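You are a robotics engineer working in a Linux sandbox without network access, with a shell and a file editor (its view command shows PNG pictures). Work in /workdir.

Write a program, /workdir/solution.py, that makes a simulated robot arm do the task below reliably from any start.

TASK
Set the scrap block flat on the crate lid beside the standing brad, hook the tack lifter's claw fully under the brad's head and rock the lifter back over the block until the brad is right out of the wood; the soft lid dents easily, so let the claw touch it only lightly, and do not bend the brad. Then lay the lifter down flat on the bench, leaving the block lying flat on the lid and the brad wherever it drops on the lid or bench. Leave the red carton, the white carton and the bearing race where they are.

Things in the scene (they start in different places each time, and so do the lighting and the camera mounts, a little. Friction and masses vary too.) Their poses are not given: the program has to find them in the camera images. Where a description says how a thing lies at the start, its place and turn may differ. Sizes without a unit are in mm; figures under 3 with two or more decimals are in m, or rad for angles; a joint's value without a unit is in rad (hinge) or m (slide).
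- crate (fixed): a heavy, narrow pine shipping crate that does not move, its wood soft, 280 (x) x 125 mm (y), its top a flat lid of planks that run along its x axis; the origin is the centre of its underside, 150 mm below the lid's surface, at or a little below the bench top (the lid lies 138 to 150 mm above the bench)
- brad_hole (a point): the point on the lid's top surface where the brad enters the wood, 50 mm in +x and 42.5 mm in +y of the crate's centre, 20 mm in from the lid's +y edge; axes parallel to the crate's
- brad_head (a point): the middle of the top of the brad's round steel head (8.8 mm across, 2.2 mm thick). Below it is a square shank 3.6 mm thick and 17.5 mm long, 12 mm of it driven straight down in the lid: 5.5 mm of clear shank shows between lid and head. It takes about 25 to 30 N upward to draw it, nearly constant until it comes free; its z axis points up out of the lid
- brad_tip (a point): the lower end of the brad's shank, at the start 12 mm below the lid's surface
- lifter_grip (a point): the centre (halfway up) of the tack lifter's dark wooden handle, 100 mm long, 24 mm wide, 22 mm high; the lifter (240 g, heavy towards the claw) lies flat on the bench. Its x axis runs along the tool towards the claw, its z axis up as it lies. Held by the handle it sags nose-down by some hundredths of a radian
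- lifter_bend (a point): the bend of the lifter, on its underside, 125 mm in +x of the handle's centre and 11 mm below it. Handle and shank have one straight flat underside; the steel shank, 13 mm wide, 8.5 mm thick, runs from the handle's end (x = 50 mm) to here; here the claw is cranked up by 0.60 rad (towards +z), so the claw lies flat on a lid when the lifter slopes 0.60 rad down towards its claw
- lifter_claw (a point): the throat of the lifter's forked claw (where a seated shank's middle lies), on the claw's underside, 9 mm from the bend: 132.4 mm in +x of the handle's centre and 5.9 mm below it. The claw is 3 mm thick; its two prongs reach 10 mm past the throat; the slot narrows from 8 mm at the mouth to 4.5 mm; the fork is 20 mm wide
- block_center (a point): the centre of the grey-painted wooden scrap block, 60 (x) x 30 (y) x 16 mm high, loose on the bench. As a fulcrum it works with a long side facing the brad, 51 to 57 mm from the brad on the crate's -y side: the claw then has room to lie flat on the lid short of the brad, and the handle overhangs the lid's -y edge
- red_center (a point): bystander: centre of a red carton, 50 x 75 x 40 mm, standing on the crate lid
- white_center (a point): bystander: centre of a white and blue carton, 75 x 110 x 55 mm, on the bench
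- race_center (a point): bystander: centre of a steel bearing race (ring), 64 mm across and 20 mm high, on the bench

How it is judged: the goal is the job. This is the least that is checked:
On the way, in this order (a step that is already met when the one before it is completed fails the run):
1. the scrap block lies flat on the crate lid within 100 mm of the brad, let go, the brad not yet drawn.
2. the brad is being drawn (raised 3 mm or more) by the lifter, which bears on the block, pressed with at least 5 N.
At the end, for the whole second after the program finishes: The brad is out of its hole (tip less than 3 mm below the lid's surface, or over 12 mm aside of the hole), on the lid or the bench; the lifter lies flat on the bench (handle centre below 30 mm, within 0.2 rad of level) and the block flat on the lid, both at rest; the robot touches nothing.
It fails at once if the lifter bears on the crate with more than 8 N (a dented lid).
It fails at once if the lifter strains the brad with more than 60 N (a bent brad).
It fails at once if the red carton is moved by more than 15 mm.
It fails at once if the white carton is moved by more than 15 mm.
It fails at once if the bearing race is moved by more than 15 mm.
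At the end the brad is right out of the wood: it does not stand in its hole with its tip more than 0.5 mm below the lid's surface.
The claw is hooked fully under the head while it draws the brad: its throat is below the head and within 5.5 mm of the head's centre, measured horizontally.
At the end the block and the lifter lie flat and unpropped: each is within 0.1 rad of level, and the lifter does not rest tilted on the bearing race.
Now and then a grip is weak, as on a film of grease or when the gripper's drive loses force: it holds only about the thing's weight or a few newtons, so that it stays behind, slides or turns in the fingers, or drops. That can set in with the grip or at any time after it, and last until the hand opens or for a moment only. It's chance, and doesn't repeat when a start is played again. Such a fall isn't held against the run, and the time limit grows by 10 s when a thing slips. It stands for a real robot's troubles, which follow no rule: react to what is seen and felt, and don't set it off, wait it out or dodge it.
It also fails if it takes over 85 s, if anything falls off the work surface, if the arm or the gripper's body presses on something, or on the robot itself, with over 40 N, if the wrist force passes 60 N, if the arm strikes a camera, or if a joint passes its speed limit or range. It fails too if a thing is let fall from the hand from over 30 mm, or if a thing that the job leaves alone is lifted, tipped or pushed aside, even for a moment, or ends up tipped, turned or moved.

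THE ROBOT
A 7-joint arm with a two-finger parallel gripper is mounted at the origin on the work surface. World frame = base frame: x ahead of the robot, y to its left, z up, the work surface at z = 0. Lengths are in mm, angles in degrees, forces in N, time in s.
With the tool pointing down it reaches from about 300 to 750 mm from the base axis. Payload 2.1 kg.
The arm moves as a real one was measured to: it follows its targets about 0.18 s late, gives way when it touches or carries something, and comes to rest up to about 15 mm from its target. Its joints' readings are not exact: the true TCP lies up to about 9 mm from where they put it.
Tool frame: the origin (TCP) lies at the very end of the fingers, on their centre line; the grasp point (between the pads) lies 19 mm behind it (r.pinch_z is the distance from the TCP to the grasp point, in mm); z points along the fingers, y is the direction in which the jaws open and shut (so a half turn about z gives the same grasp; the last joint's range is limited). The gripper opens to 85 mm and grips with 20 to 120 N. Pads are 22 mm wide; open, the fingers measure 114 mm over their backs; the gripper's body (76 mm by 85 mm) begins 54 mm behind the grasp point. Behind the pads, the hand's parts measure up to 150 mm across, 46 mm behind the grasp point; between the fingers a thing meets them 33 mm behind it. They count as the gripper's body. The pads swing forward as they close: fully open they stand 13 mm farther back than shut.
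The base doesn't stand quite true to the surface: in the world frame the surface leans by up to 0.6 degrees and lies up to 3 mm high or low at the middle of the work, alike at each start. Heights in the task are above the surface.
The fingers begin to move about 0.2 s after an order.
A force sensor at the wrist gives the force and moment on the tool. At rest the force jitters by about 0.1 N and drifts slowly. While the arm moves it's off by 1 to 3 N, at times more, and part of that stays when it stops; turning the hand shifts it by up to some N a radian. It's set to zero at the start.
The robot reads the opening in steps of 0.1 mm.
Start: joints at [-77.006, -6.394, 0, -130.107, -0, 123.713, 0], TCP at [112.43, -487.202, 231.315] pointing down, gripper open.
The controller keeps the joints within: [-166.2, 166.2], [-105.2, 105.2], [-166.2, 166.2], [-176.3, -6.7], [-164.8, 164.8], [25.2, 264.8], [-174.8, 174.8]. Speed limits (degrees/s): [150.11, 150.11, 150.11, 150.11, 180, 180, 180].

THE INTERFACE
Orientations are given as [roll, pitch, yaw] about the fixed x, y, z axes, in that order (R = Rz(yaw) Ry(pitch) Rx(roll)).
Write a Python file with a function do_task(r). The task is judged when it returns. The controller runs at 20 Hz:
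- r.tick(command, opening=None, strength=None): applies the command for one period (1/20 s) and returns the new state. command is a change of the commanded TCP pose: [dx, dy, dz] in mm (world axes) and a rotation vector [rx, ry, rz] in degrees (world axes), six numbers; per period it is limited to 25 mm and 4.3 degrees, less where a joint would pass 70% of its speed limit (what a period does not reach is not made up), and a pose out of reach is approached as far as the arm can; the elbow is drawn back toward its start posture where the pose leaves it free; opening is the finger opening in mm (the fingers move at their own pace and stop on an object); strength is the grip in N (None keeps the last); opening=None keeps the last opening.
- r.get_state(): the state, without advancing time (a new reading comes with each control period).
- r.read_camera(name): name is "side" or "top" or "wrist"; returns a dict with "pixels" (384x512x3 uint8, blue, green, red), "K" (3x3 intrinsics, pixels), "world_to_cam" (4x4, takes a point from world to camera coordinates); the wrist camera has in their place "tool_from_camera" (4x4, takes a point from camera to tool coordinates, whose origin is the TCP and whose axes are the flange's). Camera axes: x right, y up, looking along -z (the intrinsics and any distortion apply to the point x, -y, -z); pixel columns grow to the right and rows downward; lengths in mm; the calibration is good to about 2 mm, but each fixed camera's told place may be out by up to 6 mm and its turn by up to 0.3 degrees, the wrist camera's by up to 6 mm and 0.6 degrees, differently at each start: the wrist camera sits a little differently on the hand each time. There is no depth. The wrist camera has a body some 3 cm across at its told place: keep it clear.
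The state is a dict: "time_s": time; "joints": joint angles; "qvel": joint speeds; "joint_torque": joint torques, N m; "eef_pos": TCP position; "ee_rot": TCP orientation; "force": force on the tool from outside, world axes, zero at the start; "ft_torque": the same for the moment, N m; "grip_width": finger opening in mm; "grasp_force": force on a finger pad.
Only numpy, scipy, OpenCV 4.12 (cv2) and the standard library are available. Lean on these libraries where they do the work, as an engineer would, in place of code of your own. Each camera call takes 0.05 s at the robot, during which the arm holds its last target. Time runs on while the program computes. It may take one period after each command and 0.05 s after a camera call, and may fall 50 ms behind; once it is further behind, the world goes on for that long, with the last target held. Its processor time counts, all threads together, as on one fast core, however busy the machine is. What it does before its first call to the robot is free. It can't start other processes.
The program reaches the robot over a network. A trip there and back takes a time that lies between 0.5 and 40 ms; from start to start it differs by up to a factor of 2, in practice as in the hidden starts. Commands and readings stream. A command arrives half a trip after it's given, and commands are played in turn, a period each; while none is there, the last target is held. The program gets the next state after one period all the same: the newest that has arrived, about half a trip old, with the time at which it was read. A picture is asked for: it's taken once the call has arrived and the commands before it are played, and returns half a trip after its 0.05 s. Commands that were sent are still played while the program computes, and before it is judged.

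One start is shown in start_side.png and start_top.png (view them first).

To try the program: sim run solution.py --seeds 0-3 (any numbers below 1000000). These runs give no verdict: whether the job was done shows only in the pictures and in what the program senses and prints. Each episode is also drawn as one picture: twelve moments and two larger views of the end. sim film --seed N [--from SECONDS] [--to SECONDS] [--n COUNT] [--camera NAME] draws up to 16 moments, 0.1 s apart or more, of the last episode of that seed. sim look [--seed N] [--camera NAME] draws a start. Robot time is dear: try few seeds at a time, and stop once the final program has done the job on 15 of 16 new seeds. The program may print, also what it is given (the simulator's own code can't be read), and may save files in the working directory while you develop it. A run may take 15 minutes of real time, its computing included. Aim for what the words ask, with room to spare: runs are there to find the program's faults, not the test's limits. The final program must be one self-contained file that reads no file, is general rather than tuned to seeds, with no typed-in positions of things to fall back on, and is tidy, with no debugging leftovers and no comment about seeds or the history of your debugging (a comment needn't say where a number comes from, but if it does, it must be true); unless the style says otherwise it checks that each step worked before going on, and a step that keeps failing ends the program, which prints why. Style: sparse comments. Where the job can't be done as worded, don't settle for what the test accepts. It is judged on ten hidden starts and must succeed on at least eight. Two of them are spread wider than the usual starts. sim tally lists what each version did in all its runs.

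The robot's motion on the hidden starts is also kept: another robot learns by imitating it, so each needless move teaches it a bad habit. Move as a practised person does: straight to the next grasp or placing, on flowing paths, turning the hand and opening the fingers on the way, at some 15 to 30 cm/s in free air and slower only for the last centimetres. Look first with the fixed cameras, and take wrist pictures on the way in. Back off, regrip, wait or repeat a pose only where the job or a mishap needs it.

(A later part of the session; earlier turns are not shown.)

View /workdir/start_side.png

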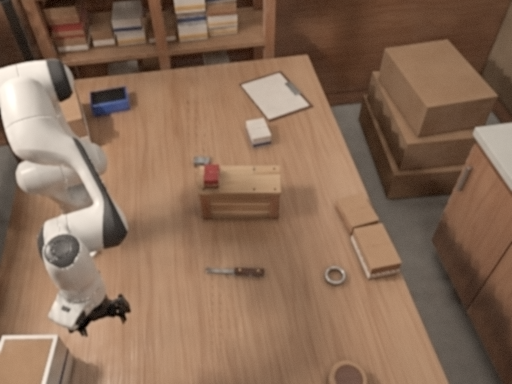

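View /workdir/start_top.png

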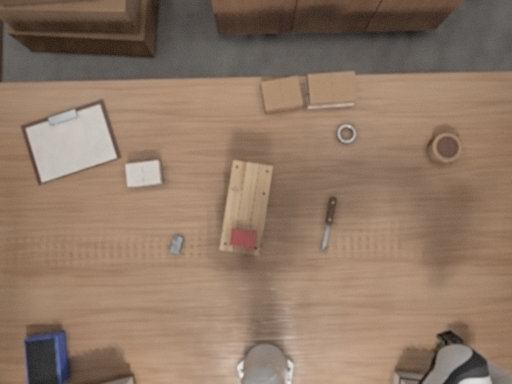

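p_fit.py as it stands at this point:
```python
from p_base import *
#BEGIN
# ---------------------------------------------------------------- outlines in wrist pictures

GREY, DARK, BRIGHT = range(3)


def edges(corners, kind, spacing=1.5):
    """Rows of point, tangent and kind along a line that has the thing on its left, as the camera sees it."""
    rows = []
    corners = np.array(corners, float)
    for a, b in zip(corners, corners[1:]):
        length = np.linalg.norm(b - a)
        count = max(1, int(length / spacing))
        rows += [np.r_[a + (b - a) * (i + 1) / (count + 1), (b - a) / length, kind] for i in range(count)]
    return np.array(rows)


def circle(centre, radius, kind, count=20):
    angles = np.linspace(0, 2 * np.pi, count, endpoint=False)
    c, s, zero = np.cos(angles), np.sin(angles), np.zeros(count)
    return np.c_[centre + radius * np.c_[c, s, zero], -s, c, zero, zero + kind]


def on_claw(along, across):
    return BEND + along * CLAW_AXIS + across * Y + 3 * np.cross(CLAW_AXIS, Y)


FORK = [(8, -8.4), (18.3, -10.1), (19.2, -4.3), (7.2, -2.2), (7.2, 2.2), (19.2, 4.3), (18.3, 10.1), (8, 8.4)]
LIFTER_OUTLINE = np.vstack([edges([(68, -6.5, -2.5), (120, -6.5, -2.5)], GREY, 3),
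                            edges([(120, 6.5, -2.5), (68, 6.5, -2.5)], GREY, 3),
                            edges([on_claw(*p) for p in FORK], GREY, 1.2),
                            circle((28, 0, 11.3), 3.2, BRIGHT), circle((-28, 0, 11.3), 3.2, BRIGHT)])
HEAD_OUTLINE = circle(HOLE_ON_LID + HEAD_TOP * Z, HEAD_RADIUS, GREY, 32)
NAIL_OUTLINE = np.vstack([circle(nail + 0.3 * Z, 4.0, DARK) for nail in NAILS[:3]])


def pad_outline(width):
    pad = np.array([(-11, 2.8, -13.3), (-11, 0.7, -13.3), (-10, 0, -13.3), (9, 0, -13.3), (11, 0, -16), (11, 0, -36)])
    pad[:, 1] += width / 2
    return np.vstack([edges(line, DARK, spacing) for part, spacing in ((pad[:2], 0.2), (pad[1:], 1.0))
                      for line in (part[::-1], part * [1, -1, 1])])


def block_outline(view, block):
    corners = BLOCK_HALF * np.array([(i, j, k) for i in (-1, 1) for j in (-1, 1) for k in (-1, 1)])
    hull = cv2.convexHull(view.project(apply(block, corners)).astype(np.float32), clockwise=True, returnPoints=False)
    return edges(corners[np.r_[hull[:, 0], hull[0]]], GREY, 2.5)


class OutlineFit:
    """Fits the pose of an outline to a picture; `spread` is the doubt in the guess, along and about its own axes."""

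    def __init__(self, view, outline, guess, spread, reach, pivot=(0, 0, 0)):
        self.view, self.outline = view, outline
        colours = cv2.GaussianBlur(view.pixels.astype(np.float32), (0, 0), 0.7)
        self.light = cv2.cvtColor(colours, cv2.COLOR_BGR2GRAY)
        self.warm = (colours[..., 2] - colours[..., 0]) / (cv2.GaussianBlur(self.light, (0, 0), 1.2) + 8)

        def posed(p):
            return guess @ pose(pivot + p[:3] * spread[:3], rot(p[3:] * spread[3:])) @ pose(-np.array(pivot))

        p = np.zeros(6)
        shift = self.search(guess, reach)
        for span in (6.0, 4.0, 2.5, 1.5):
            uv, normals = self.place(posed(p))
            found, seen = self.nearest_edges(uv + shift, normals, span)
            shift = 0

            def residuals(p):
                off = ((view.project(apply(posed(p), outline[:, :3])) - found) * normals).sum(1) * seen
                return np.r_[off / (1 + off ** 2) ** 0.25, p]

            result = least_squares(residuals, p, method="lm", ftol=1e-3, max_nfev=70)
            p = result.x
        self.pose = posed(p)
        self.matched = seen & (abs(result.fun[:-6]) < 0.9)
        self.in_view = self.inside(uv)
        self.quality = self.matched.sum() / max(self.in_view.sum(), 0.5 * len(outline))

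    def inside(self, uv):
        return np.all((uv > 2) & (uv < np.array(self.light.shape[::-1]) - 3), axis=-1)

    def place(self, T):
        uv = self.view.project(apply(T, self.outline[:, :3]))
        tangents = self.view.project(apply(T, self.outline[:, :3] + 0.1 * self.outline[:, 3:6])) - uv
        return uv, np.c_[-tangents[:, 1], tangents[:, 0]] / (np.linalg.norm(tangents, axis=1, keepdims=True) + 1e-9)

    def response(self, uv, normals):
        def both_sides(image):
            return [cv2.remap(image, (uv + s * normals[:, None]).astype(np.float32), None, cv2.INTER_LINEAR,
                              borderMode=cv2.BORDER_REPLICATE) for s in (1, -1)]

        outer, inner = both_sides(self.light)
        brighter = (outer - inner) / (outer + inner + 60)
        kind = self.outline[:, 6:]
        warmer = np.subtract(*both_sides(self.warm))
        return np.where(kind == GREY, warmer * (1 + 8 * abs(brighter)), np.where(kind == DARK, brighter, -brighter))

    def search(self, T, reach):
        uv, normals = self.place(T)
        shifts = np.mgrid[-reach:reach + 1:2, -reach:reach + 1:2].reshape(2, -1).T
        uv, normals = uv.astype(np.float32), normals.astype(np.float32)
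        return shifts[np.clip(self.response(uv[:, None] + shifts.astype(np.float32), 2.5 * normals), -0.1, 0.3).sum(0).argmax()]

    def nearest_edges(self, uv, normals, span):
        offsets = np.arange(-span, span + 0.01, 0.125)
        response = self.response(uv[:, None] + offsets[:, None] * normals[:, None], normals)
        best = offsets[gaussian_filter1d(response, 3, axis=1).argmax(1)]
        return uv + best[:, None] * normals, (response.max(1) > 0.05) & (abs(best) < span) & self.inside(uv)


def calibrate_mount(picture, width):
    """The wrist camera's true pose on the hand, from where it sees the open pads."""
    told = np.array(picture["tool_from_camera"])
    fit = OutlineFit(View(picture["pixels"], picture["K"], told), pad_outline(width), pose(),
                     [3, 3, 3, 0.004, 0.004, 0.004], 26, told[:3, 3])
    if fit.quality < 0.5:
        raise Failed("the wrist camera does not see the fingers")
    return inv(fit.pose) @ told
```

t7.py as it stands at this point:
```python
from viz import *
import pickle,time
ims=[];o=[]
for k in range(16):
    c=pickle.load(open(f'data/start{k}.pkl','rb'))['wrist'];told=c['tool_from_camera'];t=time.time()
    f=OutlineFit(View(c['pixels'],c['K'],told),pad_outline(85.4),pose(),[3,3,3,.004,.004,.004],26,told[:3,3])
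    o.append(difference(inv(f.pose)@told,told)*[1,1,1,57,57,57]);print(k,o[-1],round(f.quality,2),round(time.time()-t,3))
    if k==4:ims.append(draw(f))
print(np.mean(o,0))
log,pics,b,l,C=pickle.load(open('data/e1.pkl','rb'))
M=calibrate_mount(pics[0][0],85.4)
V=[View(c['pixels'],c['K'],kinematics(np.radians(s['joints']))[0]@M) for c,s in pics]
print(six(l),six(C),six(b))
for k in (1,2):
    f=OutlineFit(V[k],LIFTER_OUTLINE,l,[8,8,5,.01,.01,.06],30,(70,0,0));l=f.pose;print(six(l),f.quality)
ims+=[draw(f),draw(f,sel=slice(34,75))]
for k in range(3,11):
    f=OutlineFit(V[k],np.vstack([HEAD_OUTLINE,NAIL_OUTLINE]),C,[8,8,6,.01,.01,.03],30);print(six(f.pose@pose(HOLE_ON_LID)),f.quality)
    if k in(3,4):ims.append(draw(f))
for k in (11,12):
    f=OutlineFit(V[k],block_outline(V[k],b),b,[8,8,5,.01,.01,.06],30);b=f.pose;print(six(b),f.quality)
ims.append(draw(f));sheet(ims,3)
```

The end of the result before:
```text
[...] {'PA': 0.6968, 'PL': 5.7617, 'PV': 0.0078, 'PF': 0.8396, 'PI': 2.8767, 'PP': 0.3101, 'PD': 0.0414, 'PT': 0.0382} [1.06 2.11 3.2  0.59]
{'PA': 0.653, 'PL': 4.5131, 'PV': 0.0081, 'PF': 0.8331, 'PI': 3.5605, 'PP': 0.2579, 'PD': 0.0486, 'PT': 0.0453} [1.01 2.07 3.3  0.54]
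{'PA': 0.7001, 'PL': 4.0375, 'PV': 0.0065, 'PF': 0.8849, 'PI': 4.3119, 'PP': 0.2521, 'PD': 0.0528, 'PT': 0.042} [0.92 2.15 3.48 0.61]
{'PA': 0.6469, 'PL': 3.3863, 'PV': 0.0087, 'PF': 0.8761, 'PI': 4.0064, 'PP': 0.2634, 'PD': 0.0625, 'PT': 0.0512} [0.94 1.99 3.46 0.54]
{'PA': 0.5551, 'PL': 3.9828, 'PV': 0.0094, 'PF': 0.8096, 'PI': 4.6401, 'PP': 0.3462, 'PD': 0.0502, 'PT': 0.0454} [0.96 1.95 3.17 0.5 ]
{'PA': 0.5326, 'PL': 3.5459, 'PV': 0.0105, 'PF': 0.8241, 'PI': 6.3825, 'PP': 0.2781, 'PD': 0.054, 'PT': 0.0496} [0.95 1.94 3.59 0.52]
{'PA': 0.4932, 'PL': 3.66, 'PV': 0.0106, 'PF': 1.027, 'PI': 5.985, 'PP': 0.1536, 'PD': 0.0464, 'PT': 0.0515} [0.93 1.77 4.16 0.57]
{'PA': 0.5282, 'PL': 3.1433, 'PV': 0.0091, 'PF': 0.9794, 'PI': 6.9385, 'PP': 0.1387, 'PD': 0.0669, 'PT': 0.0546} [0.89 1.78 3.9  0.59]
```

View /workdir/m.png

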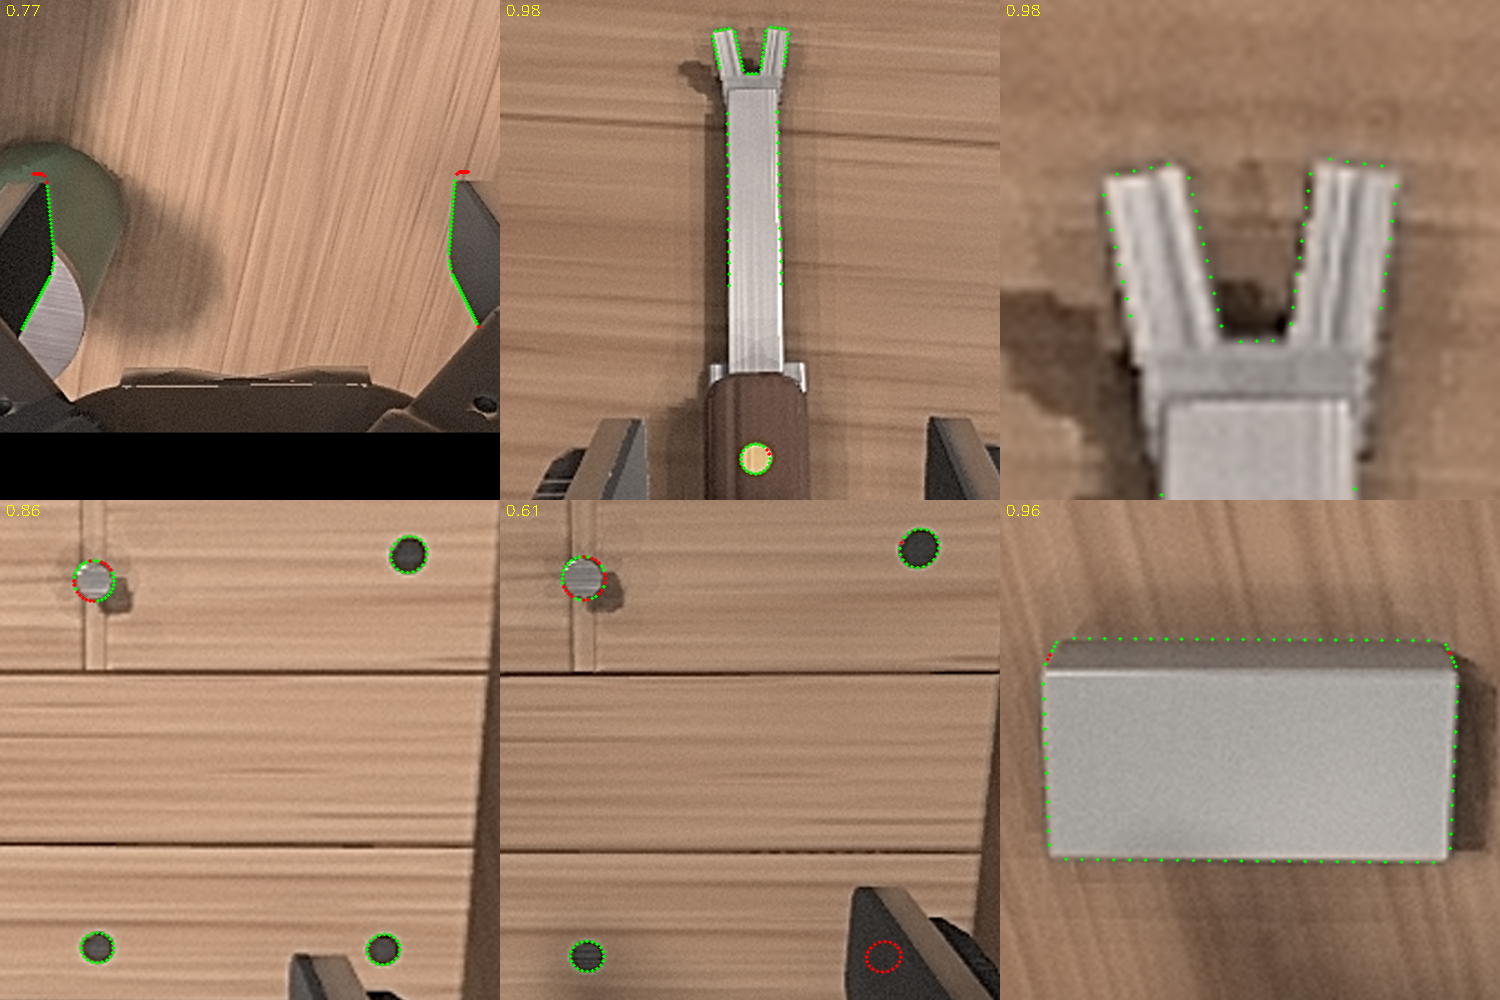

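```bash
cd /workdir; python3 - <<'E'
s=open('p_fit.py').read()
s=s.replace("(-11, 2.8, -13.3), (-11, 0.7, -13.3), (-10, 0, -13.3), (9, 0, -13.3), (11, 0, -16), (11, 0, -36)","(-10.5, 2.8, -13.3), (-10.5, 0.7, -13.3), (-9.5, 0, -13.3), (8.5, 0, -13.3), (10.5, 0, -16), (10.5, 0, -34)")
a=s.index("    def search");b=s.index("    def nearest_edges")
s=s[:a]+'''    def search(self, T, reach):
        """The shift of each outline point, in pixels, for the best coarse match."""
        uv, normals = (a.astype(np.float32) for a in self.place(T))
        shifts = np.mgrid[-reach:reach + 1:2, -reach:reach + 1:2].reshape(2, -1).T.astype(np.float32)
        matches = []
        for zoom in (-0.025, 0.0, 0.025):
            stretch = zoom * (uv - uv.mean(0))
            score = np.clip(self.response((uv + stretch)[:, None] + shifts, 2 * normals), -0.1, 0.3).sum(0)
            matches.append((score.max(), stretch + shifts[score.argmax()]))
        return max(matches, key=lambda match: match[0])[1]

'''+s[b:]
s=s.replace("(6.0, 4.0, 2.5, 1.5)","(4.0, 3.0, 2.0, 1.5)")
open('p_fit.py','w').write(s)
s=open('t7.py').read()
s=s.replace("k==4","k in (6,15)").replace("for k in range(3,11)","for k in range(3,4)")
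s+='''
for k in (1,2):
    f=OutlineFit(V[k],LIFTER_OUTLINE,l,[8,8,5,.01,.01,.06],30,(70,0,0))
    v=View(V[k].pixels,V[k].K,inv(f.pose)@V[k].camera)
    for x in (28,-28)[:3-k]:
        g=OutlineFit(v,circle((0,0,0),3.2,BRIGHT),pose((x,0,11.3)),[3,3,1e-3,1e-5,1e-5,1e-5],8);print(k,g.pose[:3,3],g.quality)
'''
open('t7.py','w').write(s)
E
python3 t7.py
```

View /workdir/m.png

```text
0 [-2.12  1.17  1.83  0.21 -0.03  0.24] 0.78 0.039
1 [-1.64 -4.48  1.04  0.12 -0.12 -0.15] 0.89 0.036
2 [-3.76 -0.13 -0.32 -0.13 -0.19 -0.2 ] 0.98 0.033
3 [ 1.15 -0.7   3.1   0.06 -0.18  0.08] 0.95 0.033
4 [ 1.79 -0.47 -4.47  0.14 -0.03 -0.02] 0.86 0.036
5 [ 4.76  0.43 -2.14 -0.1  -0.08 -0.12] 0.87 0.035
6 [ 0.55  1.2   4.3   0.11 -0.1  -0.05] 0.82 0.033
7 [ 0.67 -2.32  1.85  0.07 -0.14 -0.02] 0.89 0.036
8 [-0.62 -2.91  1.86 -0.13 -0.18 -0.33] 0.85 0.033
9 [ 0.59  1.4   1.77 -0.04 -0.17 -0.02] 0.99 0.028
10 [-2.72 -4.1  -2.57  0.14 -0.09 -0.13] 0.88 0.025
11 [-3.83  0.65 -1.48 -0.17 -0.16 -0.2 ] 0.82 0.025
12 [ 2.87 -1.32  4.63  0.12 -0.11  0.06] 0.68 0.025
13 [ 0.43  1.89  2.88 -0.09 -0.17 -0.03] 0.84 0.024
14 [-1.68  0.56  1.36  0.   -0.13 -0.12] 0.79 0.025
15 [ 1.7  -6.09  4.3   0.11 -0.15 -0.05] 0.8 0.025
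[-0.12 -0.95  1.12  0.03 -0.13 -0.07]
[ 593.27 -182.79   11.      0.      0.   -174.29] [521.33 125.98 144.     0.     0.   -14.  ] [548.44 345.5    8.     0.     0.   -12.78]
[ 588.44 -193.08   19.31    0.12    0.02 -173.93] 0.8264462809917356
[ 585.15 -191.72   13.61    0.28    0.58 -173.83] 0.9801980198019802
[578.65 149.43 144.1   -0.36  -0.35 -13.31] 0.8695652173913043
[548.57 340.11   9.33  -0.6   -0.06 -13.9 ] 0.7023809523809523
[547.68 342.93  11.58  -0.75  -0.09 -12.64] 0.9642857142857143
1 [31.17 -0.16 11.3 ] 1.0
1 [-27.97  -0.08  11.3 ] 1.0
2 [28.05 -0.04 11.3 ] 1.0
```

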